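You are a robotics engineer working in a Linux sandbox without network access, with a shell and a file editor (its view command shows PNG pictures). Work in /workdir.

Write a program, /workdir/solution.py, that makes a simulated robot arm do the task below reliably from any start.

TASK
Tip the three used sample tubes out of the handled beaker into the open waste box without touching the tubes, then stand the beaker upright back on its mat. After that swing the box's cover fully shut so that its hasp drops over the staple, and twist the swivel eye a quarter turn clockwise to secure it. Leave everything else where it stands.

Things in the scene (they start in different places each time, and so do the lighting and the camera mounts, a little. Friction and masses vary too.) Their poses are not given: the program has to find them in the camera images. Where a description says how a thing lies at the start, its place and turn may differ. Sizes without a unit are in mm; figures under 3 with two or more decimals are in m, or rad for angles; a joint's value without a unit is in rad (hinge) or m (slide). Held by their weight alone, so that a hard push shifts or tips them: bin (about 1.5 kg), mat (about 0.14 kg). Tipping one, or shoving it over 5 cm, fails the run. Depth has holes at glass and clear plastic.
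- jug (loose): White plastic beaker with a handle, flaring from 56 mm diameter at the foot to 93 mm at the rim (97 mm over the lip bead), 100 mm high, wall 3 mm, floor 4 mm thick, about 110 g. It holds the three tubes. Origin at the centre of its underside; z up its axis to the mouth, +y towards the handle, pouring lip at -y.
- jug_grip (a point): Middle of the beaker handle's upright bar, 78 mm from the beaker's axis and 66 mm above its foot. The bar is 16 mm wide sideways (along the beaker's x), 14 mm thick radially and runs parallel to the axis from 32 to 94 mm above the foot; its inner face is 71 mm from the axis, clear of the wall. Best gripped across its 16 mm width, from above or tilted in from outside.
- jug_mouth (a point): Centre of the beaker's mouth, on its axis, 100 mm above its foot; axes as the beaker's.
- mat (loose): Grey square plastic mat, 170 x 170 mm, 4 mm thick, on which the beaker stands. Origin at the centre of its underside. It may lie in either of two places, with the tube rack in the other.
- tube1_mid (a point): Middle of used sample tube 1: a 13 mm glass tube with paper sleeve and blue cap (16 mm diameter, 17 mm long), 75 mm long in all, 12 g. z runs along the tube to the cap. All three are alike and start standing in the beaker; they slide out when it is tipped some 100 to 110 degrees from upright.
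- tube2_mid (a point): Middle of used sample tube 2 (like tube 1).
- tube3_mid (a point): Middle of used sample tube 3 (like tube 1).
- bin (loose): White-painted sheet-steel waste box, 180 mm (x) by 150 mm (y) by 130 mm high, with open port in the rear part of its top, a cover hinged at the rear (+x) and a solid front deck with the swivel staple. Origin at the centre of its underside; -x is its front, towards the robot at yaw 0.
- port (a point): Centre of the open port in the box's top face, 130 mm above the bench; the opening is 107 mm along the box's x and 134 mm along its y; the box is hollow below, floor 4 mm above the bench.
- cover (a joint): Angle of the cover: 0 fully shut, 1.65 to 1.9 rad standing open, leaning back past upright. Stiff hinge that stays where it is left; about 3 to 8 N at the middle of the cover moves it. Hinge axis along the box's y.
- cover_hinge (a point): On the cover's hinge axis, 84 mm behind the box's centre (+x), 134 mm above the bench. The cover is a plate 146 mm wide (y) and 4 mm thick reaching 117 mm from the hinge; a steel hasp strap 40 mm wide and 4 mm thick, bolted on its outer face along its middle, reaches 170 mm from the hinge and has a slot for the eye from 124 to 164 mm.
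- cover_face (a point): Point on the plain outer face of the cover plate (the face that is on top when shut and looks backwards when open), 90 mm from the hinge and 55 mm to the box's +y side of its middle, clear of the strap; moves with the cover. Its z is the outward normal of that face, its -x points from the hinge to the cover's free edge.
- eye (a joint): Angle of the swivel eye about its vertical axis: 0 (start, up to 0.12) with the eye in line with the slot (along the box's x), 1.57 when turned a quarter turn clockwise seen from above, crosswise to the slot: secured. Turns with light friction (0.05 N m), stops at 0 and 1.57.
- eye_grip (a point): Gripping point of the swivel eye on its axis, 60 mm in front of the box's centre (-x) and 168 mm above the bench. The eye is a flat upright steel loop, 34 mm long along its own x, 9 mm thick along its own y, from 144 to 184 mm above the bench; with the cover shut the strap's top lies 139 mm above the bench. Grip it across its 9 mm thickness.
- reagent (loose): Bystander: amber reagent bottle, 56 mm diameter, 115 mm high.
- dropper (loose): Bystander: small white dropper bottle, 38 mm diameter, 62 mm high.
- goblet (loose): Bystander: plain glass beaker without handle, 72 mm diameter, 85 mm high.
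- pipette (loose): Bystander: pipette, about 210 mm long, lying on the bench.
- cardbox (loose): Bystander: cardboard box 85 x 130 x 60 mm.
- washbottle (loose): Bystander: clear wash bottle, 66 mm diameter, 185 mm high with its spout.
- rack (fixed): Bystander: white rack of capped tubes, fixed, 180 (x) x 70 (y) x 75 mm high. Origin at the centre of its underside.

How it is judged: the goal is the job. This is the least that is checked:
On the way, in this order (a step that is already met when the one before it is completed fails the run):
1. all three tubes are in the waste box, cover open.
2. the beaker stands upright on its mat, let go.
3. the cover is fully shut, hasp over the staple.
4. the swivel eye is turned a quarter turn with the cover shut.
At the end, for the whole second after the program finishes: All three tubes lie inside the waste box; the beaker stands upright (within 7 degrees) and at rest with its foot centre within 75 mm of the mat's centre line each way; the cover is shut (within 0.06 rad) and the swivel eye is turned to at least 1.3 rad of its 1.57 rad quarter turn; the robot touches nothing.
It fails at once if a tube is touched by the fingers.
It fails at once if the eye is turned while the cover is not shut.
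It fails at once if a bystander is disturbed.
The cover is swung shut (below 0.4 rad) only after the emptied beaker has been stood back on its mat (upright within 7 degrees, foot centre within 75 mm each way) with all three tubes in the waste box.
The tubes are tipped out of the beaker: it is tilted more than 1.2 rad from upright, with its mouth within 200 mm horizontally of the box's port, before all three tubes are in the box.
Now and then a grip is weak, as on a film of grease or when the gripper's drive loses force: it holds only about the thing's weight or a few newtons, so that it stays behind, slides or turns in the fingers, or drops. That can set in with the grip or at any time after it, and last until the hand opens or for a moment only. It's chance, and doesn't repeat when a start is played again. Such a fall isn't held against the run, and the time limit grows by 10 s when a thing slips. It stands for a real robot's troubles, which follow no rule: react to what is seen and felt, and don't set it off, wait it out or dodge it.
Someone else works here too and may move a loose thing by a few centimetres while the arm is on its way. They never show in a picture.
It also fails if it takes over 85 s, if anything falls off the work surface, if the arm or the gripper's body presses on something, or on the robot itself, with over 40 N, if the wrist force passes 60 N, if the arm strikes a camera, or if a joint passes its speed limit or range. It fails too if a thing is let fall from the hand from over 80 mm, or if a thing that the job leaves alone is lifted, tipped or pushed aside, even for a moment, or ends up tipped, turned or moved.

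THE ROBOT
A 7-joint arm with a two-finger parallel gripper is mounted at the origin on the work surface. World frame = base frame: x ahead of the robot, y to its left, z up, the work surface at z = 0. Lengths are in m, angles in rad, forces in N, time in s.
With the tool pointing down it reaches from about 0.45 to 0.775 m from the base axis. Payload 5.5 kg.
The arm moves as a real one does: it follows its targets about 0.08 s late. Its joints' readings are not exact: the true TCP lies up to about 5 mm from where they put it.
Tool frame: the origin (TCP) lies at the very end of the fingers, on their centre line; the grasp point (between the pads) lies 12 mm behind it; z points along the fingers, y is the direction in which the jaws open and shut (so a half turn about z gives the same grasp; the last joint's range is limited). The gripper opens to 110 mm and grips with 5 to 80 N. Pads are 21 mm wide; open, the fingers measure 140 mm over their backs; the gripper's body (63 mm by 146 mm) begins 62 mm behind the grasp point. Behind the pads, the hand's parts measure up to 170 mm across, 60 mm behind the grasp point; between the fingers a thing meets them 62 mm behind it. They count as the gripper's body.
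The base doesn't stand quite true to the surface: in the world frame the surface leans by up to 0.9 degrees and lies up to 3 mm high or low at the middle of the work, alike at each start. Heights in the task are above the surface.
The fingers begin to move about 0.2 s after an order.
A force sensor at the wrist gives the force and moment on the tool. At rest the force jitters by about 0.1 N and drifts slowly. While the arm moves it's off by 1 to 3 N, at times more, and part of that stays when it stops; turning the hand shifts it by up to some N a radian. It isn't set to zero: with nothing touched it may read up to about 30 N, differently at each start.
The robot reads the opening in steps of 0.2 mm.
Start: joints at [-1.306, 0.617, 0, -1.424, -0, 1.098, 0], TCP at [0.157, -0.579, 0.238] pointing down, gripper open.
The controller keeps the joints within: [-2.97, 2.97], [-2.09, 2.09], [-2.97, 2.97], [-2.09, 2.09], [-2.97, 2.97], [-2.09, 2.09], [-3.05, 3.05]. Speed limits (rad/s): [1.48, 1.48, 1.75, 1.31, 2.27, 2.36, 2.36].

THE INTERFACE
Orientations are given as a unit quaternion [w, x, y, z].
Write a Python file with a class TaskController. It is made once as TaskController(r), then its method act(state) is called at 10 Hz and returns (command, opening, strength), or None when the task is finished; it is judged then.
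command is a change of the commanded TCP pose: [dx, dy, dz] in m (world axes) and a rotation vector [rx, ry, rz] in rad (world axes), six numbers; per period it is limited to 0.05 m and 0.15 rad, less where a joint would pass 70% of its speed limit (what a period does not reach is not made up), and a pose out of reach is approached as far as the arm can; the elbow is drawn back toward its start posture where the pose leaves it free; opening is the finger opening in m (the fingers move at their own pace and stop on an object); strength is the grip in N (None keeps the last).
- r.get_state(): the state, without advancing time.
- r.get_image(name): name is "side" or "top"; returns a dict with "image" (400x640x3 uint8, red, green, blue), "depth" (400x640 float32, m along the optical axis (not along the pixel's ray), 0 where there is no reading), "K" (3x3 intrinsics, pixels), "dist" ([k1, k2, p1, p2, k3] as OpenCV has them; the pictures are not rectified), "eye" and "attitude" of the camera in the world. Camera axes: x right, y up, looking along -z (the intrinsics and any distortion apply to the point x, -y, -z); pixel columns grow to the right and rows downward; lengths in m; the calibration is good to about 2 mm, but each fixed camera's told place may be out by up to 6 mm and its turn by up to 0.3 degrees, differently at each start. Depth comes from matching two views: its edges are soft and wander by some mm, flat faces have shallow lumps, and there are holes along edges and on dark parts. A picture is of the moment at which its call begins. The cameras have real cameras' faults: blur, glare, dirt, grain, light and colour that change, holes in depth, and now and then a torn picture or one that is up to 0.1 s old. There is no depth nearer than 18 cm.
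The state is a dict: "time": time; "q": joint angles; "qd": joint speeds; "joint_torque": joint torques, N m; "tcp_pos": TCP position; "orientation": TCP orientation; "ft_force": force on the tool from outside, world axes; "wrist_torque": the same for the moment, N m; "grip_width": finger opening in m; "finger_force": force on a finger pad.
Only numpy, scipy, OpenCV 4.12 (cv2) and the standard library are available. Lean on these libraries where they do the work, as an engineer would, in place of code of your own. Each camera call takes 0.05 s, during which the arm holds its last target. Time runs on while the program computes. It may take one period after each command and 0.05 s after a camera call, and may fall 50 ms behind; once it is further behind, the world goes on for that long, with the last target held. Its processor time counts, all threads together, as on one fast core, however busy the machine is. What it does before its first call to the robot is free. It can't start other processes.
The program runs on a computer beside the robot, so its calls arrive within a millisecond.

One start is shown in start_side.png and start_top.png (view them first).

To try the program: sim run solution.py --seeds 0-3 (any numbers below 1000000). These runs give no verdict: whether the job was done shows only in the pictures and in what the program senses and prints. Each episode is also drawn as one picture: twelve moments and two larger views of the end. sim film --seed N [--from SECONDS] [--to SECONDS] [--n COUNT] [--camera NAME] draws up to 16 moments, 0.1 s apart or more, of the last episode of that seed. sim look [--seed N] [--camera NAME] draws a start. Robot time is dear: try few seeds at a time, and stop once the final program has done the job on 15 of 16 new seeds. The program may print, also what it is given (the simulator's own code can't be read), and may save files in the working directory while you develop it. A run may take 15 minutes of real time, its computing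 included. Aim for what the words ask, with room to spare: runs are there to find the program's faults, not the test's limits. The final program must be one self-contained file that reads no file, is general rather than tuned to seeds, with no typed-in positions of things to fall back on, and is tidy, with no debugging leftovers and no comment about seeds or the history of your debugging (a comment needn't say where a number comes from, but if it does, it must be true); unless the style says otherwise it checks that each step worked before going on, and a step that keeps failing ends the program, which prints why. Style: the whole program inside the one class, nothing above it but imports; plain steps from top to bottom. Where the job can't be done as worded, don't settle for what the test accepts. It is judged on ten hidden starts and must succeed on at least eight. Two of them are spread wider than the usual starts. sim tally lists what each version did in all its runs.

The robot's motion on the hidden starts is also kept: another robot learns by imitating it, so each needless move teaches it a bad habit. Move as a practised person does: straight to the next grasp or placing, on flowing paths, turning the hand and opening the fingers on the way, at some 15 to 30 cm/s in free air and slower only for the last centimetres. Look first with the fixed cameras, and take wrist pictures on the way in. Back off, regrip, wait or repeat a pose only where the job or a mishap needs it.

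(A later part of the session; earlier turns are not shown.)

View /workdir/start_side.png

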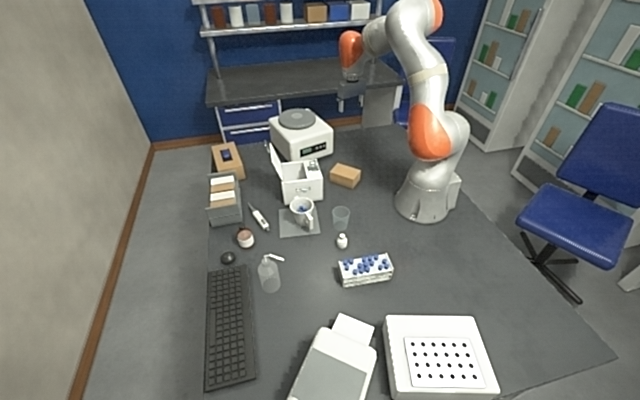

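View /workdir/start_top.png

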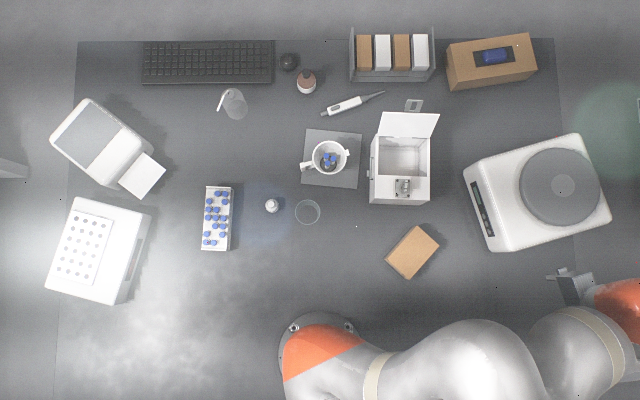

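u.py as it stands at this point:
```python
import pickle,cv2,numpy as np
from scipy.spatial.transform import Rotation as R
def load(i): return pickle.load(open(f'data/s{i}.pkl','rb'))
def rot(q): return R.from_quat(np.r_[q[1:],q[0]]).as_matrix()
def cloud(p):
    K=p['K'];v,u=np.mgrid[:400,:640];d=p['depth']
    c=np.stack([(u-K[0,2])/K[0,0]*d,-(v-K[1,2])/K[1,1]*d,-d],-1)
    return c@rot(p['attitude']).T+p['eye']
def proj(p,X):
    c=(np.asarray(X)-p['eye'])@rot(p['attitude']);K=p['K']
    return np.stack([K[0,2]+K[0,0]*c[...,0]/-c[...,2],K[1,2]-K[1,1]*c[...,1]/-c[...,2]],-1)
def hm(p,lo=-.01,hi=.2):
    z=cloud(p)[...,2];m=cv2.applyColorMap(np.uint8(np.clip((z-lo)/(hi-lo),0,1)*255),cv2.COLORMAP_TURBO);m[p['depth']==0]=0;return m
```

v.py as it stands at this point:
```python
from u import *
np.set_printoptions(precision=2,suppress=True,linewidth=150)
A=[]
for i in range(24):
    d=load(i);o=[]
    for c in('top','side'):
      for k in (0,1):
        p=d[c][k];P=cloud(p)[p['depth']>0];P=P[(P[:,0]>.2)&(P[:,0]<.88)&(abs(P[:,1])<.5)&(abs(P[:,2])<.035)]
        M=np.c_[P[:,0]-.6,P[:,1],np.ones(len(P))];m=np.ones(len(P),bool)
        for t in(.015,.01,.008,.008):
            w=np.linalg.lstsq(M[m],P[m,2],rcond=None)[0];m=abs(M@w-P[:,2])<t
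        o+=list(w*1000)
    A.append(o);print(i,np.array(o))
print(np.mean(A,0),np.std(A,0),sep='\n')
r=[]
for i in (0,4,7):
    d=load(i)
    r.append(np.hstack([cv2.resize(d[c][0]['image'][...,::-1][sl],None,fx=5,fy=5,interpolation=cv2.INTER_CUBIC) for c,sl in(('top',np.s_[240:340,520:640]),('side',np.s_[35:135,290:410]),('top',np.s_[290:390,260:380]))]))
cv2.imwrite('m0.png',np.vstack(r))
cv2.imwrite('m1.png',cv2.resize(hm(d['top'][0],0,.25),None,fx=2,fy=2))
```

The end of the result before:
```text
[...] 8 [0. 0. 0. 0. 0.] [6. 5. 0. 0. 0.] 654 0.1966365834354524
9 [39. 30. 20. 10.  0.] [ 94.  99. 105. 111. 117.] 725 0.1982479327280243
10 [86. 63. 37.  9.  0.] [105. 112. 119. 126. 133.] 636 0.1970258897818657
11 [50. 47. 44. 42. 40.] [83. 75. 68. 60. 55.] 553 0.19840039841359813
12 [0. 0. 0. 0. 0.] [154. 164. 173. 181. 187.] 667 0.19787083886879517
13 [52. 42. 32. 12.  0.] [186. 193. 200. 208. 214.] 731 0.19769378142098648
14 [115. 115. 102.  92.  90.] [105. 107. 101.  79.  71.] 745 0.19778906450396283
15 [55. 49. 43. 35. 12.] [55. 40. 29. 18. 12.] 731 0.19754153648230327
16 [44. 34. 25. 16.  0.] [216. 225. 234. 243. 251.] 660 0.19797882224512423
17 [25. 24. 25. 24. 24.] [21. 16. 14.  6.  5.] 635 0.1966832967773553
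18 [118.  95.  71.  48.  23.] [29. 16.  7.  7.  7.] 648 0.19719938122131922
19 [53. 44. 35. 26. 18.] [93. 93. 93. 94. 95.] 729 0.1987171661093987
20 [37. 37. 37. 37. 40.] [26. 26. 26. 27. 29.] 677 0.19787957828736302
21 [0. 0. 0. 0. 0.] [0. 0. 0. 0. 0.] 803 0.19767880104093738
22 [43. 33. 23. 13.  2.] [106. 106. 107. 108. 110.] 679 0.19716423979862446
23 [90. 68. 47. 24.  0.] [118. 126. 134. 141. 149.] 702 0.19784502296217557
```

```bash
cd /workdir; cat > v.py <<'E'
from u import *
r=[]
for i in (5,12,8,21):
    d=load(i);p=d['top'][0];sl=np.s_[60:240,40:330];s2=np.s_[220:400,200:420];q=d['side'][0]
    r.append(cv2.resize(np.hstack([p['image'][...,::-1][sl],hm(p,0,.25)[sl],q['image'][...,::-1][s2],hm(q,0,.25)[s2]]),None,fx=1.9,fy=1.9,interpolation=cv2.INTER_NEAREST))
    P=cloud(p)[p['depth']>0]
    if i==12:
      print('    ',*['%4d'%(y*1000) for y in np.arange(.72,.38,-.02)])
      for x in np.arange(.7,.14,-.02):
        print('%.2f'%x,*['%4d'%(1000*P[(abs(P[:,0]-x)<.01)&(abs(P[:,1]-y)<.01),2].max(initial=-.001)) for y in np.arange(.72,.38,-.02)])
cv2.imwrite('m0.png',np.vstack(r))
E
python3 v.py
```

View /workdir/m0.png

```text
      720  700  679  659  639  619  599  579  559  539  519  499  479  459  439  419  399
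0.70   -1   -1  118  130  137  134  121    7    3   -1    2   -1   -1    5    2    0   -1
0.68   -1  124  131  134  136  133  131  125   33    0    0    1   -1    3    2    2    0
0.66  118  130  132  132  135  133  129  130  124   85    3    4    2    0    0   -1    3
0.64  126  130  134  131  134  135  130  132  133  128  103    5    3    2    3    5    6
0.62  131  134  136  138  137  136  132  134  135  130  130  102    4    0    4    7    7
0.60  134  135  138  134  134  135  132  134  132  134  134  126    5    4    7   20   39
0.58  132  137  135  133  131  133  134  128  131  134  132  124    0    3   41   65   84
0.56   43  132  131  135  135  132  127  127  130  131  130   96   76   30   32   89   92
0.54   22   97  126  133  132  130  129  126  130  126  111   86   81   74   85   91   90
0.52    0   34   76  121  133  129  132  131  131  132   82   82   71   81   92   92   91
0.50    5    3   28   25  119  130  130  130  128   82   73   75   68   63    2   56   83
0.48    4    3    5    6   32  112  129  126  122   77   76   68   59   -1    0    6    7
0.46   36   55   60    9    8    2    2   -1   17   55   67   65   -1   -1    1    6    7
0.44   37   70   90   90   83   77   13    2    3    8   38    2    3    1    2    5    5
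0.42   47   82   97   96   98   91   91   87   79   67   38   15    4    5    3    4    3
0.40   49   81  104  108  106  107   92   89   89   88   88   91   10    4    6    5    3
0.38   53   88  104  101  107  108  102  100   91   96   96   94   27    6    5    5    6
0.36   81   95   99  103  103  102  107  105   89   96   94   95   12   10    1    6    5
0.34   93  104  105  103  104  103  102   97   92   91   92   82   10    2    0    5    5
0.32   99  104  103  103  106  104  103   93   97   97   90   56    7   12    0    4    6
0.30  101  105  101   98  105  109  106   93   96   96  100    2    2    8    8    5    5
0.28   96  101  104  102  101  104  105   93   94   94   96    0    6    3    7    7    8
0.26   97   99  101  102   99  106  105   93   92   94   87    5    6    1    0    6    8
0.24   98  103  108  105  100  103  101   94   93   90   55    7    5    9    3    3    3
0.22   93   99   95  101  103   99   97   93   90   93    4    7    7    5    4    3    0
0.20   97   94   91   93   92   97   96   91   95   84   10    9   11    6    5    3    0
0.18   54   64   78   88   92   90   94   93   90    5    8   10    5    1    4    3    4
0.16    5   14   35   38   59   73   83   89   87    2    8    2    4    4    2    4    3
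```

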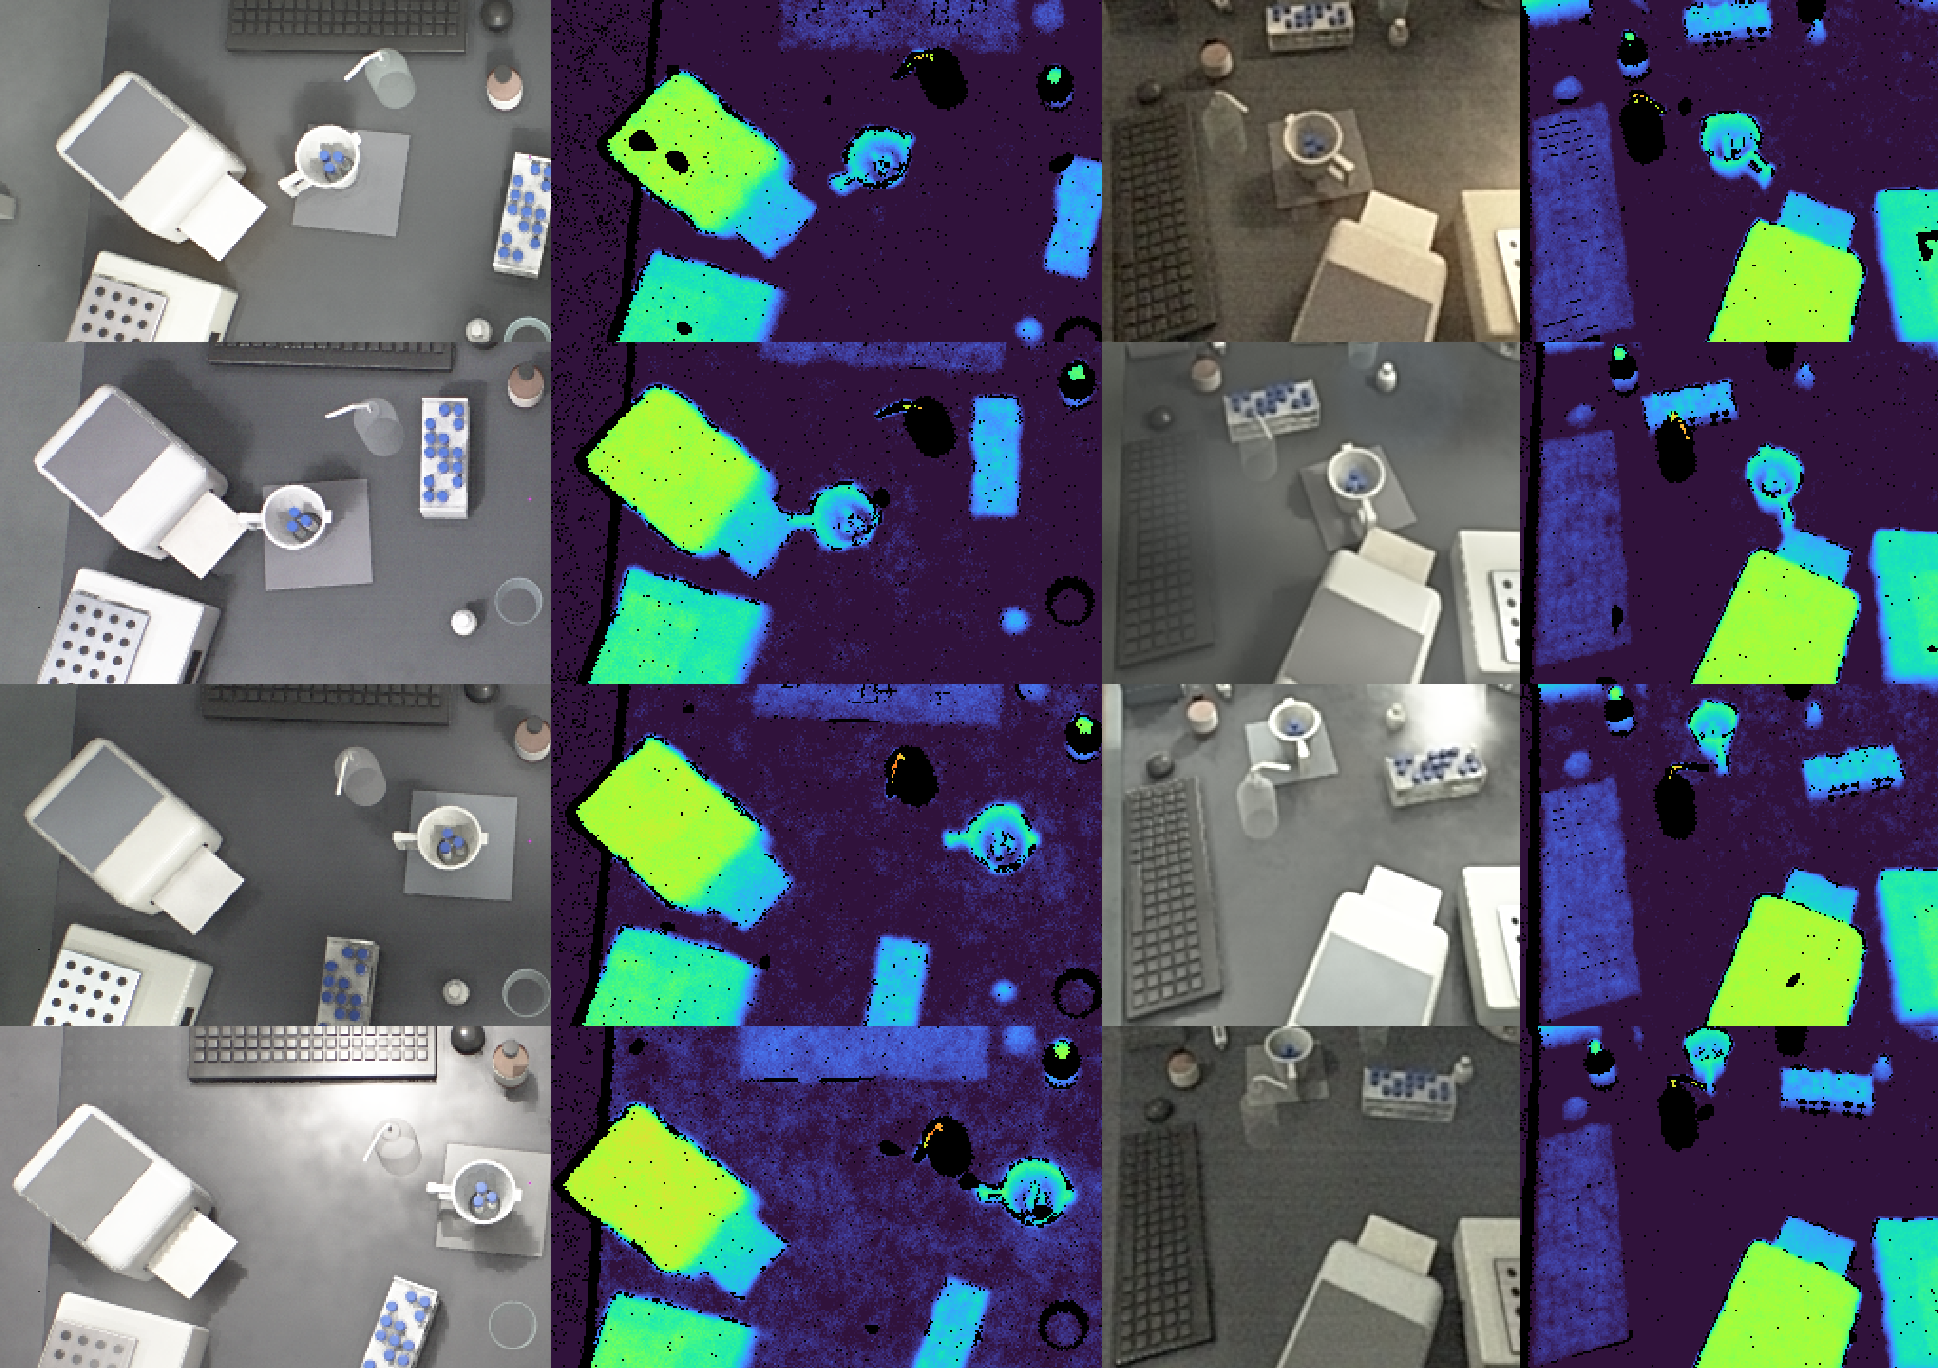

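```bash
cd /workdir; cat > solution.py <<'E'
from collections import deque
from itertools import product

import cv2
import numpy as np
from numpy.linalg import inv, norm
from scipy.spatial.transform import Rotation


class TaskController:
    """Empties the beaker into the waste box, stands it back, shuts the box and secures it.

    Poses are 4x4 matrices in the bench frame: the world frame levelled on the measured work surface.
    The steps are generators that yield one robot command per control period.
    """

    class Failed(Exception):
        """A step could not be done."""

    PERIOD = 0.1
    TRIES = 3
    FAST, SLOW = 0.28, 0.08
    JOINT_SPEEDS = np.array([1.48, 1.48, 1.75, 1.31, 2.27, 2.36, 2.36])
    SHOULDER, UPPER_ARM, FOREARM, HAND = 0.36, 0.42, 0.40, 0.2835
    WRIST_NEAREST, WRIST_FARTHEST = 0.425, 0.785     # from the shoulder
    MAT_TOP = 0.004
    HINGE = np.array([0.084, 0.0, 0.134])            # in the box's frame
    HANDLE = np.array([0.0, 0.076, 0.074])           # where the pads go, in the beaker's frame
    CELL, MAP_X, MAP_Y = 0.005, (0.2, 0.9), (-0.6, 0.6)

    def __init__(self, r):
        self.r = r
        self.cameras = {}
        self.bench = np.eye(4)
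        self.opening, self.strength = 0.05, 70.0
        self.steps = self.job()

    def act(self, state):
        self.state = state
        try:
            return next(self.steps, None)
        except self.Failed as reason:
            print(f"Stopped at {state['time']:.1f} s: {reason}")
            return None

    # ------------------------------------------------------------------ the job

    def job(self):
        self.survey()
        yield from self.swing_past_box()
        yield from self.take_beaker()
        yield from self.pour()
        yield from self.stand_beaker()
        yield from self.shut_cover()
        yield from self.turn_eye()
        print(f"Done at {self.state['time']:.1f} s.")

    def survey(self):
        """Find the box, the beaker, the mat and whatever stands in the way."""
        shots = {name: [self.r.get_image(name) for _ in range(3)] for name in ("top", "side")}
        self.level_cameras(shots)
        self.views = [self.view(name, taken) for name, taken in shots.items()]
        self.beaker = self.find_beaker()
        if self.beaker is None:
            raise self.Failed("no upright beaker in sight")
        self.align_cameras()
        self.box = self.find_box()
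        self.cover = self.cover_angle(self.box)
        self.mat = self.find_mat(self.beaker, self.beaker)
        self.map_obstacles()
        self.sent = self.lead = self.tcp()
        self.trail = deque([self.lead] * 4, maxlen=4)

    def swing_past_box(self):
        """Carry the hand over the box, above its open cover."""
        grasp = self.beaker @ self.grip(0.4)
        over = self.between(self.lead, grasp, 0.6)
        over[:3, 3] = self.apply(self.box, (-0.03, 0, 0.325))
        yield from self.move(over)

    def take_beaker(self):
        tilt, can_pour = self.choose_tilt()
        yield from self.grasp_handle(tilt)
        if not can_pour:
            spot = self.choose_spot(self.grip(0.8), 0.05)
            yield from self.move(self.raised(self.lead, 0.025), self.SLOW)
            yield from self.move(self.raised(spot @ self.hold, 0.02), 0.15)
            yield from self.set_down(spot)
            tilt, can_pour = self.choose_tilt()
            yield from self.close_on_handle(tilt)
        yield from self.move(self.raised(self.lead, 0.02), self.SLOW)
        yield from self.move(self.raised(self.lead, 0.10))

    def grasp_handle(self, tilt):
        self.opening = 0.05
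        yield from self.move(self.raised(self.beaker @ self.grip(tilt), 0.14))
        yield from self.move(self.raised(self.lead, -0.08), 0.2)
        yield from self.look()
        self.beaker = self.find_beaker(self.beaker)
        yield from self.close_on_handle(tilt)

    def close_on_handle(self, tilt):
        self.hold = self.grip(tilt)
        yield from self.move(self.beaker @ self.hold, 0.12)
        yield from self.settle()
        yield from self.close(70)
        yield from self.look()
        self.follow_box()

    def pour(self):
        path = self.plan_pour(self.hold)[1]
        yield from self.move(path[0])
        for pose, turn in zip(path[1:], (1.0, 1.0, 0.8, 0.5, 0.5)):
            yield from self.move(pose, turn=turn)
        yield from self.settle(3)
        yield from self.look()
        self.mat = self.find_mat(self.mat, self.tcp() @ inv(self.hold))
        for pose in path[-2::-1]:
            yield from self.move(pose)

    def stand_beaker(self):
        spot = self.choose_spot(self.hold, 0.035)
        yield from self.move(self.raised(spot @ self.hold, 0.12))
        yield from self.move(self.raised(spot @ self.hold, 0.03), 0.2)
        yield from self.look()
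        yield from self.set_down(spot)
        yield from self.move(self.raised(self.lead, 0.13), 0.2)
        yield from self.look()
        self.beaker = self.find_beaker(self.beaker)

    def set_down(self, spot):
        yield from self.move(spot @ self.hold, 0.05)
        yield from self.settle()
        yield from self.release()
        self.beaker = spot

    def shut_cover(self):
        self.follow_box()
        self.opening, self.strength = 0.0, 40
        behind = self.HINGE[0] - 0.17 * np.cos(self.cover) + 0.04
        yield from self.move(self.over_box((behind, 0.11, 0.27)))
        yield from self.move(self.over_box((behind, 0, 0.262)), 0.2)
        for angle in np.linspace(np.pi / 2, 0.1, 9):
            radius = np.interp(angle, (0, np.pi / 2), (0.108, 0.128))
            edge = self.apply(self.pose(self.HINGE, "y", angle), (-radius, 0, 0.005))
            yield from self.move(self.over_box(edge + (0.0105, 0, 0)), 0.14)
        yield from self.press(0.025, 12)
        yield from self.look()

    def turn_eye(self):
        self.opening = 0.04
        yield from self.move(self.raised(self.lead, 0.02), self.SLOW)
        yield from self.settle(2)
        grasp = self.over_box((-0.06, 0, 0.158))
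        yield from self.move(grasp @ self.pose(angles=0.06), self.SLOW)
        yield from self.settle()
        yield from self.close(30)
        yield from self.move(grasp @ self.pose(angles=1.55))
        yield from self.settle()
        yield from self.release()
        yield from self.move(self.raised(self.lead, 0.07), 0.2)
        yield from self.settle()
        yield from self.look()

    # ------------------------------------------------------------------ planning

    def grip(self, tilt):
        """The tool on the handle, tilted in from outside, in the beaker's frame."""
        return self.pose(self.HANDLE, "zx", (-np.pi / 2, np.pi - tilt)) @ self.pose((0, 0, 0.012))

    def over_box(self, point):
        """The tool at a point of the box's frame, jaws along its y, pointing as straight down as reach allows."""
        for lean in np.arange(0, 0.6, 0.03):
            pose = self.box @ self.pose(point, "y", np.pi - lean)
            if norm(self.wrist(pose)) < self.WRIST_FARTHEST:
                return pose
        raise self.Failed("the box is out of reach")

    def choose_tilt(self):
        """A tilt of the grip that has room at the handle, and whether the arm can pour with it."""
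        def room(tilt):
            return self.room_above(self.beaker @ self.grip(tilt))

        for wanted in (0.025, 0.014):
            for tilt in (0.8, 0.7, 0.9, 0.6, 1.0, 0.5, 0.4):
                if room(tilt) > wanted and self.plan_pour(self.grip(tilt))[0] > 0.018:
                    return tilt, True
        return max((0.6, 0.4, 0.2, 0.0, -0.15), key=lambda tilt: min(room(tilt), 0.022)), False

    def choose_spot(self, hold, spread):
        """A pose for the beaker on the mat, as central as room for the hand allows."""
        def merit(candidate):
            x, y, yaw = candidate
            hand = spot(*candidate) @ hold
            return min(self.room_above(hand, near), 0.03) + min(self.joint_room(hand), 0) - 0.15 * np.hypot(x, y) - 0.006 * abs(yaw - 0.3)

        def spot(x, y, yaw):
            return self.pose(self.apply(self.mat, (x, y, self.MAT_TOP)), "z", yaw)

        near = self.obstacles[norm(self.obstacles - self.mat[:3, 3], axis=1) < 0.4]
        offsets = (0, -spread, spread)
        return spot(*max(product(offsets, offsets, (0.0, 0.3, 0.6, 0.9)), key=merit))

    def plan_pour(self, hold):
        """Tool poses that tip the beaker over the port's +y end, and the room that they leave.

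        The heading of the pour and the beaker's spin about its own axis are varied to keep
        the hand off the open cover and the arm inside its joint ranges.
        """
        tips = (0.8, 1.15, 1.45, 1.7, 1.9, 2.1)
        heights = (0.185, 0.168, 0.156, 0.15, 0.15, 0.15)
        plate = np.mgrid[-117:1:13, -73:74:14.6, -3:-2].reshape(3, -1).T
        strap = np.mgrid[-170:-117:13, -20:21:10, 1:2].reshape(3, -1).T
        cover = self.apply(self.box @ self.pose(self.HINGE, "y", self.cover), np.vstack([plate, strap]) / 1000)
        near = (self.obstacles[:, 2] > 0.12) & (norm(self.obstacles - self.box[:3, 3], axis=1) < 0.5)
        obstacles = np.vstack([self.obstacles[near], cover])
        best = (-np.inf, None)
        for first, last, heading in ((min(spin, cap), spin, heading) for cap in (0.6, 0.0, -0.25)
                                     for heading in (0.0, -0.15, 0.15) for spin in (0.3, 0.15, 0.5)):
            room, path = np.inf, []
            for tip, height in zip(tips[::-1], heights[::-1]):
                rim = self.box @ self.pose((0.024 - 0.03 * heading, 0.036, height), "xz", (tip, heading))
                hand = rim @ self.pose((0, 0.048, -0.1), "z", np.interp(tip, (0.8, 1.7), (first, last))) @ hold
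                room = min(room, 0.025 + self.joint_room(hand) * 5)
                if room > best[0]:
                    room = min(room, self.room(hand, obstacles))
                if room <= best[0]:
                    break
                path.insert(0, hand)
            else:
                best = (room, path)
                if room >= 0.025:
                    break
        return best

    def room(self, hand, obstacles):
        """Distance from the gripper's body, the flange and the wrist to the nearest obstacle point."""
        x, y, z = ((obstacles - hand[:3, 3]) @ hand[:3, :3]).T
        body = norm(np.maximum([abs(x) - 0.032, abs(y) - 0.073, abs(z + 0.112) - 0.038], 0), axis=0)
        flange = np.sqrt(x * x + y * y + (z + 0.19) ** 2) - 0.055
        wrist = np.sqrt(x * x + y * y + (z + self.HAND) ** 2) - 0.085
        return np.min([body, flange, wrist], initial=1.0)

    def room_above(self, hand, obstacles=None):
        """The room that the hand has on its way straight down to a pose."""
        obstacles = self.obstacles if obstacles is None else obstacles
        return min(self.room(self.raised(hand, height), obstacles) for height in (0, 0.05))

    def wrist(self, hand):
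        """The wrist's centre as seen from the shoulder."""
        return hand[:3, 3] - self.HAND * hand[:3, 2] - (0, 0, self.SHOULDER)

    def joint_room(self, hand):
        """How far, roughly in metres, a pose lies within what the elbow and the wrist can bend to."""
        wrist = self.wrist(hand)
        reach, level = norm(wrist), norm(wrist[:2])
        cosine = (self.FOREARM ** 2 + reach ** 2 - self.UPPER_ARM ** 2) / (2 * self.FOREARM * reach)
        slope = np.arctan2(wrist[2], level) - np.arccos(min(cosine, 1))
        bend = np.arccos(hand[:3, 2] @ [*(wrist[:2] / level * np.cos(slope)), np.sin(slope)])
        return min(reach - self.WRIST_NEAREST, self.WRIST_FARTHEST - reach, 0.1 * (2.02 - bend))

    # ------------------------------------------------------------------ moving

    def tcp(self):
        return inv(self.bench) @ self.from_quaternion(self.state["tcp_pos"], self.state["orientation"])

    def tick(self):
        """Command the mean of the last few lead poses, which rounds corners and ramps the speed."""
        self.trail.append(self.lead)
        target = self.shifted(self.lead, np.mean([self.difference(self.lead, pose) for pose in self.trail], 0))
        step = self.difference(self.sent, target)
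        self.sent = target
        yield (step.reshape(2, 3) @ self.bench[:3, :3].T).ravel(), self.opening, self.strength

    def move(self, goal, speed=FAST, turn=1.1):
        """Lead the tool to a pose. The next move flows on from it unless settle() comes between."""
        start, way = self.lead, self.difference(self.lead, goal)
        periods = max(1, round(max(norm(way[:3]) / speed, norm(way[3:]) / turn) / self.PERIOD))
        done = 0.0
        while done < 0.999:
            joint_periods = max(abs(np.linalg.pinv(self.jacobian()) @ way) / (0.55 * self.JOINT_SPEEDS * self.PERIOD))
            done = min(1.0, done + 1 / max(periods, joint_periods))
            self.lead = self.shifted(start, way * done)
            wrist = self.wrist(self.lead)
            if norm(wrist) < self.WRIST_NEAREST:     # bow the path out around the robot's base
                self.lead[:2, 3] += wrist[:2] * (np.sqrt(self.WRIST_NEAREST ** 2 - wrist[2] ** 2) / norm(wrist[:2]) - 1)
            yield from self.tick()

    def settle(self, extra=0):
        for _ in range(len(self.trail) - 1 + extra):
            yield from self.tick()

    def press(self, depth, force):
        """Creep down until the tool is pushed back by the force. Returns whether it was."""
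        zero = self.state["ft_force"][2]
        for _ in range(round(depth / 0.001)):
            self.lead = self.raised(self.lead, -0.001)
            yield from self.tick()
            if self.state["ft_force"][2] - zero > force:
                self.lead = self.tcp()
                self.trail.extend([self.lead] * len(self.trail))
                return True
        return False

    def close(self, strength):
        """Close the fingers until they stop."""
        self.opening, self.strength = 0.0, strength
        for period in range(20):
            width = self.state["grip_width"]
            yield from self.tick()
            if period > 2 and abs(width - self.state["grip_width"]) < 0.0005:
                break

    def release(self):
        self.opening = 0.045
        for _ in range(10):
            yield from self.tick()
            if self.state["grip_width"] > 0.028:
                break

    def jacobian(self):
        links = (0, self.SHOULDER, 0, self.UPPER_ARM, 0, self.FOREARM, 0)
        frame, columns = np.eye(4), []
        for name, sign, link, angle in zip("zyzyzyz", (1, 1, 1, -1, 1, 1, 1), links, self.state["q"]):
            frame = frame @ self.pose((0, 0, link), name, sign * angle)
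            axis = sign * frame[:3, "xyz".index(name)]
            columns.append([*np.cross(axis, self.state["tcp_pos"] - frame[:3, 3]), *axis])
        return np.transpose(columns)

    # ------------------------------------------------------------------ cameras

    def look(self):
        """Take fresh pictures, a period apart so that the arm hardly falters."""
        top = self.r.get_image("top")
        yield from self.tick()
        side = self.r.get_image("side")
        self.views = [self.view("top", [top]), self.view("side", [side])]

    def view(self, name, shots):
        """Average pictures of one camera into colour, grey, depth and a cloud of points."""
        camera = self.cameras[name]
        depths = np.float32([shot["depth"] for shot in shots])
        depth = depths.sum(0) * np.float32(camera["scale"]) / np.maximum((depths > 0).sum(0, dtype=np.float32), 1)
        colour = np.mean([shot["image"] for shot in shots], 0, dtype=np.float32)
        grey = cv2.GaussianBlur(cv2.cvtColor(colour, cv2.COLOR_RGB2GRAY), (0, 0), 0.7)
        cloud = cv2.transform(camera["rays"] * depth[..., None], camera["mount"][:3]).reshape(-1, 3)
        return dict(camera, depth=depth, colour=colour, grey=grey, cloud=cloud.compress(depth.ravel() > 0, 0))

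    def level_cameras(self, shots):
        """Set the bench frame from both cameras' planes, and correct each camera to agree with it."""
        def frame(plane):
            return self.pose((0, 0, plane[2]), "xy", (plane[1], -plane[0]))

        planes = {}
        for name, taken in shots.items():
            shot = taken[0]
            rows, columns = shot["depth"].shape
            pixels = np.float32(np.mgrid[:columns, :rows].T.reshape(-1, 1, 2))
            rays = cv2.convertPointsToHomogeneous(cv2.undistortPoints(pixels, shot["K"], shot["dist"]))
            mount = self.from_quaternion(shot["eye"], shot["attitude"]) * (1, -1, -1, 1)
            self.cameras[name] = dict(mount=mount, K=shot["K"], rays=rays.reshape(rows, columns, 3), scale=1.0)
            x, y, z = self.view(name, taken)["cloud"][::3].T
            terms = np.c_[x, y, np.ones_like(x)]
            plane = np.zeros(3)
            for band in (0.035, 0.015, 0.01, 0.007):
                flat = (x > 0.2) & (np.hypot(x, y) < 0.88) & (abs(terms @ plane - z) < band)
                plane = np.linalg.lstsq(terms[flat], z[flat], rcond=None)[0]
            planes[name] = plane
        self.bench = frame(np.mean(list(planes.values()), 0))
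        for name, camera in self.cameras.items():
            told = self.apply(inv(self.bench), camera["mount"][:3, 3])
            camera["mount"] = inv(frame(planes[name])) @ camera["mount"]
            height = (told[2] + camera["mount"][2, 3]) / 2
            camera["scale"] = height / camera["mount"][2, 3]
            camera["mount"][:3, 3] = told[0], told[1], height

    def align_cameras(self):
        """Each camera's told place is a little out: shift both to the mean of where they see the beaker."""
        seen = [self.fit([view], self.beaker, self.beaker_parts(), 0.012, 0.04)[0] for view in self.views]
        middle = (seen[0][:3, 3] + seen[1][:3, 3]) / 2
        for view, pose in zip(self.views, seen):
            view["mount"][:3, 3] += middle - pose[:3, 3]
            view["cloud"] += middle - pose[:3, 3]
        self.beaker = self.fit(self.views, self.pose(middle, "z", self.yaw(seen[0])), self.beaker_parts(), 0.003, 0.1)[0]

    @staticmethod
    def project(view, points):
        """Pixels and depths of points."""
        local = (points - view["mount"][:3, 3]) @ (view["mount"][:3, :3] @ view["K"].T)
        return np.float32(local[..., :2] / local[..., 2:]), local[..., 2]

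    @staticmethod
    def sample(image, pixels, how=cv2.INTER_NEAREST):
        if not pixels.size:
            return np.zeros(pixels.shape[:-1])
        return cv2.remap(image, np.float32(pixels).reshape(-1, pixels.shape[-2], 2), None, how).reshape(pixels.shape[:-1])

    # ------------------------------------------------------------------ finding things

    def beaker_parts(self):
        """Convex parts of the beaker: cone, handle bar, the handle's two arms, lip."""
        turn = np.linspace(0, 2 * np.pi, 36, endpoint=False)
        cone = np.vstack([np.c_[radius * np.cos(turn), radius * np.sin(turn), np.full_like(turn, height)]
                          for radius, height in ((0.028, 0), (0.0485, 0.099))])
        return [cone, self.block((-8, 8), (71, 85), (32, 94)), self.block((-8, 8), (45, 85), (84, 94)),
                self.block((-8, 8), (35, 85), (32, 42)), self.block((-9, 9), (-57, -45), (96, 100))]

    def find_beaker(self, expected=None):
        """The upright beaker, found as a free-standing ring in the depth and refined on its outline, or None."""
        radius = np.hypot(*np.mgrid[-16:17, -16:17]) * self.CELL
        score, x, y = self.match(self.layer(0.06, 0.11), abs(radius - 0.041) < 0.006, abs(radius - 0.068) < 0.008)
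        if score < 0.5:
            return None
        parts = self.beaker_parts()
        centre = self.fit(self.views, self.pose((x, y, self.MAT_TOP)), parts[:1], 0.012, 0)[0][:3, 3]
        if expected is not None and norm(centre - expected[:3, 3]) < 0.004:
            return expected
        x, y, z = (self.points(0.055, 0.105) - centre).T
        bearings = np.arctan2(-x, y)[abs(np.hypot(x, y) - 0.073) < 0.012]
        yaws = np.arange(-np.pi, np.pi, 0.03)
        yaw = yaws[np.exp(60 * (np.cos(bearings[:, None] - yaws) - 1)).sum(0).argmax()]
        return self.fit(self.views, self.pose(centre, "z", yaw), parts, 0.003, 0.18)[0]

    def find_box(self):
        """The box, found by its deck and rim in the depth and refined on its outline."""
        layer = self.layer(0.105, 0.15)
        across, along = np.mgrid[-30:31, -30:31] * self.CELL
        found = []
        for yaw in np.arange(-0.8, 0.81, 0.1):
            x, y = across * np.cos(yaw) + along * np.sin(yaw), abs(along * np.cos(yaw) - across * np.sin(yaw))
            top = (abs(x) < 0.09) & (y < 0.075) & ~((abs(x - 0.028) < 0.05) & (y < 0.063))
            found.append((*self.match(layer, top, (x > -0.115) & (x < 0.09) & (y < 0.1) & ~top), yaw))
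        score, x, y, yaw = max(found)
        if score < 0.45:
            raise self.Failed("no waste box in sight")
        rough = self.pose((x, y, 0), "z", yaw)
        return self.fit_box(rough, self.cover_angle(rough))[0]

    def fit_box(self, box, cover):
        plate = self.apply(box @ self.pose(self.HINGE, "y", cover), self.block((-117, 0), (-73, 73), (-3, 1)))
        return self.fit(self.views, box, [self.block((-90, 90), (-75, 75), (0, 130))], 0.009, 0.09, [plate])

    def follow_box(self):
        """Check in the latest pictures that the box is where it was, and find it again if not."""
        box, quality = self.fit_box(self.box, self.cover)
        if quality < 0.7 or norm(self.difference(box, self.box) * (1, 1, 1, 0, 0, 0.1)) > 0.005:
            self.box = self.find_box()

    def cover_angle(self, box):
        x, y, z = (self.apply(inv(box), self.points(0.12, 0.26)) - self.HINGE).T
        plate = (abs(y) < 0.065) & (abs(np.hypot(x, z) - 0.075) < 0.025)
        if plate.sum() < 20:
            raise self.Failed("the box's cover is not in sight")
        return np.median(np.arctan2(z, -x)[plate]) + 0.04     # the face seen lies ahead of the hinge

    def find_mat(self, near, beaker):
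        """The mat: the square around a place whose four edges all stand out from the bench."""
        sheet = [self.block((-85, 85), (-85, 85), (3,))]
        screens = [self.apply(beaker, part) for part in self.beaker_parts()]
        axis = np.arange(-0.2, 0.2, 0.0025)
        ground = np.stack(np.meshgrid(axis, axis, [0.003], indexing="ij"), -1)[:, :, 0]
        found = []
        for yaw in np.arange(-np.pi / 4, np.pi / 4, 0.06):
            frame = self.pose((*near[:2, 3], 0), "z", yaw)
            grey = self.sample(self.views[0]["grey"], self.project(self.views[0], self.apply(frame, ground))[0], cv2.INTER_LINEAR)
            score = 0
            for across, strip in ((0, (64, 1)), (1, (1, 64))):
                edge = cv2.blur(np.tanh((np.roll(grey, -1, across) - np.roll(grey, 1, across)) / 6), strip)
                score = score + np.roll(edge, 34, across) - np.roll(edge, -34, across)
            score = score[44:-44, 44:-44]
            row, column = np.unravel_index(score.argmax(), score.shape)
            found.append((score.max(), yaw, *self.apply(frame, ground[row + 44, column + 44])[:2]))
        score, yaw, x, y = max(found)
        self.mat_score = score
        return self.pose((x, y, 0), "z", yaw)

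    def map_obstacles(self):
        """Points on all that stands on the bench but the beaker and the box. Glass is where neither camera has depth."""
        grid = np.mgrid[0.2:0.9:0.01, -0.6:0.6:0.01, 0.05:0.19:0.01].reshape(3, 70, -1).transpose(1, 2, 0)
        glass = np.ones(grid.shape[:2], bool)
        for view in self.views:
            holes = cv2.morphologyEx(np.uint8(view["depth"] == 0), cv2.MORPH_OPEN, np.ones((3, 3)))
            glass &= self.sample(holes, self.project(view, grid)[0]) > 0
        points = np.vstack([self.views[0]["cloud"], grid[glass]])
        points = points[(abs(points[:, 2] - 0.135) < 0.085) & (points[:, 0] > 0.1) & (abs(norm(points[:, :2], axis=1) - 0.6) < 0.35)]
        x, y, _ = self.apply(inv(self.beaker), points).T
        on_beaker = (np.hypot(x, y) < 0.065) | ((abs(x) < 0.025) & (abs(y) < 0.095))
        x, y, _ = self.apply(inv(self.box), points).T
        points = points[~on_beaker & ~((abs(x - 0.02) < 0.125) & (abs(y) < 0.095))]
        self.obstacles = points[np.unique(np.round(points / 0.01) @ (1e6, 1e3, 1), return_index=True)[1]]

    def points(self, low, high):
        """Both cameras' points between two heights."""
        return np.vstack([view["cloud"][(view["cloud"][:, 2] > low) & (view["cloud"][:, 2] < high)] for view in self.views])

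    def layer(self, low, high):
        """A map from above of the cells that hold a point between two heights."""
        edges = [np.arange(first, last, self.CELL) for first, last in (self.MAP_X, self.MAP_Y)]
        return np.float32(np.histogram2d(*self.points(low, high)[:, :2].T, edges)[0] > 0)

    def match(self, layer, full, empty):
        """Score, x and y of the place where a layer best fits a pattern of full and empty cells."""
        score = cv2.filter2D(layer, -1, full / full.sum() - empty / empty.sum())
        row, column = np.unravel_index(score.argmax(), score.shape)
        return score.max(), self.MAP_X[0] + (row + 0.5) * self.CELL, self.MAP_Y[0] + (column + 0.5) * self.CELL

    def outline(self, view, parts, screens):
        """Points on the visible silhouette of convex parts, and their outward normals in the picture."""
        covered = np.zeros(view["depth"].shape, np.uint8)
        for part in (*parts, *screens):
            cv2.fillConvexPoly(covered, np.int32(cv2.convexHull(self.project(view, part)[0]) * 16), 1, shift=4)
        points, normals = [], []
        for part in parts:
            pixels = self.project(view, part)[0]
            first = cv2.convexHull(pixels, returnPoints=False)[:, 0]
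            second = np.roll(first, -1)
            sides = pixels[second] - pixels[first]
            lengths = norm(sides, axis=1)
            ends = np.cumsum(lengths)
            marks = np.arange(0.1, ends[-1] - 0.1, 2)
            side = np.searchsorted(ends, marks)
            share = ((ends[side] - marks) / lengths[side])[:, None]
            points.append(part[first[side]] * share + part[second[side]] * (1 - share))
            normals.append(sides[side, ::-1] * (1, -1) / lengths[side, None])
        points, normals = np.vstack(points), np.vstack(normals)
        pixels = self.project(view, points)[0]
        nearest = self.project(view, np.vstack(parts))[1].min()
        visible = self.sample(covered, pixels + 2 * normals) == 0
        for offset in (-2, 3):
            depth = self.sample(view["depth"], pixels + offset * normals)
            visible &= (depth == 0) | (depth > nearest - 0.025)
        return points[visible], normals[visible]

    def fit(self, views, pose, parts, shift, turn, screens=()):
        """Slide and turn a pale thing in its xy plane until its silhouette lies on edges of the pictures.

        Returns the pose and the share of the silhouette that lies on an edge.
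        """
        for scale in (1, 1 / 3, 1 / 9):
            steps = np.linspace(-scale, scale, 7 if scale == 1 else 5)
            x, y, angle = np.array(list(product(steps * shift, steps * shift, np.unique(steps * turn)))).T[..., None]
            contrast = []
            for view in views:
                points, normals = self.outline(view, [self.apply(pose, part) for part in parts], screens)
                u, v, w = self.apply(inv(pose), points).T
                tried = np.stack([u * np.cos(angle) - v * np.sin(angle) + x, u * np.sin(angle) + v * np.cos(angle) + y, w + 0 * x], -1)
                pixels = self.project(view, self.apply(pose, tried))[0]
                inside, outside = (self.sample(view["grey"], pixels + side * normals, cv2.INTER_LINEAR) for side in (-1, 1))
                contrast.append(np.arcsinh((inside - outside) / 10))
            contrast = np.hstack(contrast)
            if contrast.shape[1] < 10:
                return pose, 0.0
            best = contrast.sum(1).argmax()
            pose = pose @ self.pose((x[best, 0], y[best, 0], 0), "z", angle[best, 0])
        return pose, np.mean(contrast[best] > 0.3)

    # ------------------------------------------------------------------ geometry

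    @staticmethod
    def pose(position=(0, 0, 0), axes="z", angles=0.0):
        """A pose from a position and turns about fixed axes."""
        pose = np.eye(4)
        pose[:3, :3], pose[:3, 3] = Rotation.from_euler(axes, angles).as_matrix(), position
        return pose

    @staticmethod
    def from_quaternion(position, quaternion):
        pose = np.eye(4)
        pose[:3, :3], pose[:3, 3] = Rotation.from_quat(np.roll(quaternion, -1)).as_matrix(), position
        return pose

    @staticmethod
    def apply(pose, points):
        return np.asarray(points) @ pose[:3, :3].T + pose[:3, 3]

    @staticmethod
    def yaw(pose):
        return np.arctan2(pose[1, 0], pose[0, 0])

    @staticmethod
    def difference(start, end):
        """The shift and the rotation vector that lead from one pose to another."""
        return np.r_[end[:3, 3] - start[:3, 3], Rotation.from_matrix(end[:3, :3] @ start[:3, :3].T).as_rotvec()]

    @staticmethod
    def shifted(pose, difference):
        pose = pose.copy()
        pose[:3, :3] = Rotation.from_rotvec(difference[3:]).as_matrix() @ pose[:3, :3]
        pose[:3, 3] += difference[:3]
        return pose

    def raised(self, pose, height):
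        return self.shifted(pose, np.array([0, 0, height, 0, 0, 0.0]))

    def between(self, start, end, share):
        return self.shifted(start, share * self.difference(start, end))

    @staticmethod
    def block(xs, ys, zs):
        """The corners of a block whose extents are given in mm."""
        return np.array(list(product(xs, ys, zs))) / 1000
E
cat > t.py <<'E'
from solution import *
import u,time
np.set_printoptions(precision=3,suppress=True,linewidth=170)
class Rb:
    def __init__(s,d): s.d=d;s.k={'top':0,'side':0}
    def get_image(s,n): s.k[n]+=1;return s.d[n][s.k[n]%3]
tiles=[]
for i in range(24):
    d=u.load(i);t=time.process_time();c=TaskController(Rb(d));c.state=d['st'];c.survey();t1=time.process_time()
    X=lambda p:np.r_[p[:2,3],c.yaw(p)]
    a,ok=c.choose_tilt();t2=time.process_time();g=c.grip(a if ok else .8);s=c.choose_spot(g,.035 if ok else .05);t3=time.process_time()
    print(i,X(c.box),'%.2f'%c.cover,X(c.beaker),'mat %.1f'%c.mat_score,a,ok,'room %.3f pour %.3f'%(c.room_above(c.beaker@c.grip(a)),c.plan_pour(g)[0]),(inv(c.mat)@s)[:2,3],'%.1f %.3f'%(c.yaw(s),c.room_above(s@g)),'t %.2f %.2f %.2f'%(t1-t,t2-t1,t3-t2))
    v=c.views[0];ctr=c.project(v,c.mat[:3,3])[0];S=2.2
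    im=cv2.warpAffine(np.uint8(v['colour'][...,::-1]),np.float32([[S,0,112-S*ctr[0]],[0,S,112-S*ctr[1]]]),(224,224),flags=cv2.INTER_CUBIC)
    for p in c.project(v,c.apply(c.mat,c.block((-85,85),(-85,85),(3,))))[0]: cv2.circle(im,tuple(np.int32(np.round((p-ctr)*S+112)).tolist()),2,(0,0,255),-1)
    tiles.append(im)
cv2.imwrite('m0.png',np.vstack([np.hstack(tiles[r*6:r*6+6]) for r in range(4)]))
E
export OMP_NUM_THREADS=1 OPENBLAS_NUM_THREADS=1; python3 t.py
```

View /workdir/m0.png

```text
0 [ 0.539 -0.287 -0.205] 1.71 [0.346 0.297 0.644] mat 3.8 0.8 True room 0.053 pour 0.040 [0. 0.] 0.3 0.041 t 0.39 0.00 0.01
1 [ 0.577 -0.148  0.185] 1.73 [ 0.404  0.358 -0.104] mat 3.9 0.6 True room 0.021 pour 0.032 [ 0.    -0.035] 0.3 0.036 t 0.43 0.02 0.02
2 [ 0.442 -0.192  0.035] 1.85 [ 0.4    0.349 -0.063] mat 3.9 0.6 True room 0.019 pour 0.026 [0. 0.] 0.9 0.032 t 0.42 0.02 0.01
3 [ 0.47  -0.212 -0.17 ] 1.79 [0.588 0.336 0.531] mat 4.0 0.2 False room 0.024 pour 0.048 [0. 0.] 0.9 0.029 t 0.41 0.01 0.01
4 [ 0.551 -0.168 -0.095] 1.72 [0.65  0.045 0.023] mat 3.4 0.8 True room 0.026 pour 0.040 [0. 0.] 0.3 0.066 t 0.36 0.00 0.01
5 [ 0.467 -0.116 -0.18 ] 1.76 [0.595 0.338 0.571] mat 3.2 0.0 False room 0.031 pour 0.045 [0. 0.] 0.9 0.033 t 0.35 0.01 0.01
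6 [ 0.438 -0.217 -0.055] 1.87 [ 0.552  0.17  -0.212] mat 3.9 0.8 True room 0.046 pour 0.040 [0. 0.] 0.3 0.061 t 0.40 0.00 0.01
7 [ 0.575 -0.183 -0.12 ] 1.86 [0.454 0.265 0.774] mat 4.0 0.8 True room 0.065 pour 0.055 [0. 0.] 0.3 0.059 t 0.45 0.00 0.01
8 [ 0.473 -0.254  0.11 ] 1.71 [ 0.588  0.116 -0.005] mat 3.8 0.0 False room 0.038 pour 0.039 [0. 0.] 0.3 0.029 t 0.43 0.01 0.01
9 [ 0.408 -0.299  0.105] 1.66 [0.515 0.178 0.201] mat 3.9 0.8 True room 0.026 pour 0.042 [0. 0.] 0.3 0.029 t 0.44 0.01 0.01
10 [ 0.503 -0.16  -0.135] 1.85 [0.584 0.222 0.11 ] mat 3.8 0.8 True room 0.054 pour 0.054 [0. 0.] 0.3 0.067 t 0.44 0.00 0.01
11 [ 0.422 -0.295 -0.185] 1.79 [ 0.587 -0.034  0.294] mat 4.0 0.8 True room 0.066 pour 0.048 [0. 0.] 0.3 0.052 t 0.45 0.00 0.01
12 [ 0.46  -0.129 -0.145] 1.67 [0.531 0.365 0.038] mat 3.9 0.0 False room 0.033 pour 0.036 [-0.  0.] 0.9 0.035 t 0.43 0.01 0.01
13 [ 0.552 -0.233 -0.095] 1.75 [0.456 0.288 0.113] mat 3.9 0.8 True room 0.041 pour 0.044 [0. 0.] 0.3 0.051 t 0.43 0.00 0.01
14 [ 0.427 -0.316  0.14 ] 1.86 [ 0.571 -0.043  0.078] mat 4.0 0.8 True room 0.106 pour 0.048 [0. 0.] 0.3 0.079 t 0.44 0.00 0.01
15 [ 0.441 -0.185 -0.175] 1.71 [ 0.604 -0.005  0.093] mat 3.4 0.8 True room 0.040 pour 0.039 [-0.  0.] 0.3 0.037 t 0.47 0.00 0.01
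16 [ 0.395 -0.284 -0.055] 1.80 [0.494 0.301 0.488] mat 3.7 0.8 True room 0.030 pour 0.030 [-0.  0.] 0.3 0.034 t 0.45 0.00 0.01
17 [ 0.409 -0.285 -0.05 ] 1.89 [0.653 0.041 0.342] mat 3.1 0.8 True room 0.018 pour 0.041 [ 0. -0.] 0.3 0.033 t 0.50 0.03 0.01
18 [ 0.471 -0.281  0.015] 1.69 [ 0.571 -0.083  0.677] mat 4.0 0.7 True room 0.017 pour 0.029 [ 0. -0.] 0.3 0.086 t 0.54 0.04 0.01
19 [ 0.534 -0.251 -0.16 ] 1.75 [0.571 0.056 0.492] mat 3.8 0.8 True room 0.042 pour 0.044 [ 0. -0.] 0.3 0.045 t 0.47 0.00 0.01
20 [ 0.505 -0.226 -0.17 ] 1.70 [ 0.519  0.51  -1.777] mat 2.1 -0.15 False room 0.005 pour 0.039 [ 0.   -0.05] 0.9 0.002 t 0.44 0.01 0.01
21 [ 0.546 -0.288 -0.17 ] 1.85 [ 0.589  0.067 -0.122] mat 3.7 0.0 False room 0.026 pour 0.051 [0. 0.] 0.6 0.043 t 0.44 0.01 0.01
22 [ 0.474 -0.231  0.06 ] 1.83 [0.558 0.164 0.274] mat 4.0 0.8 True room 0.027 pour 0.052 [ 0.    -0.035] 0.3 0.043 t 0.44 0.00 0.01
23 [ 0.464 -0.244 -0.17 ] 1.75 [0.544 0.215 0.197] mat 3.9 0.8 True room 0.072 pour 0.043 [0. 0.] 0.3 0.071 t 0.42 0.00 0.01
```

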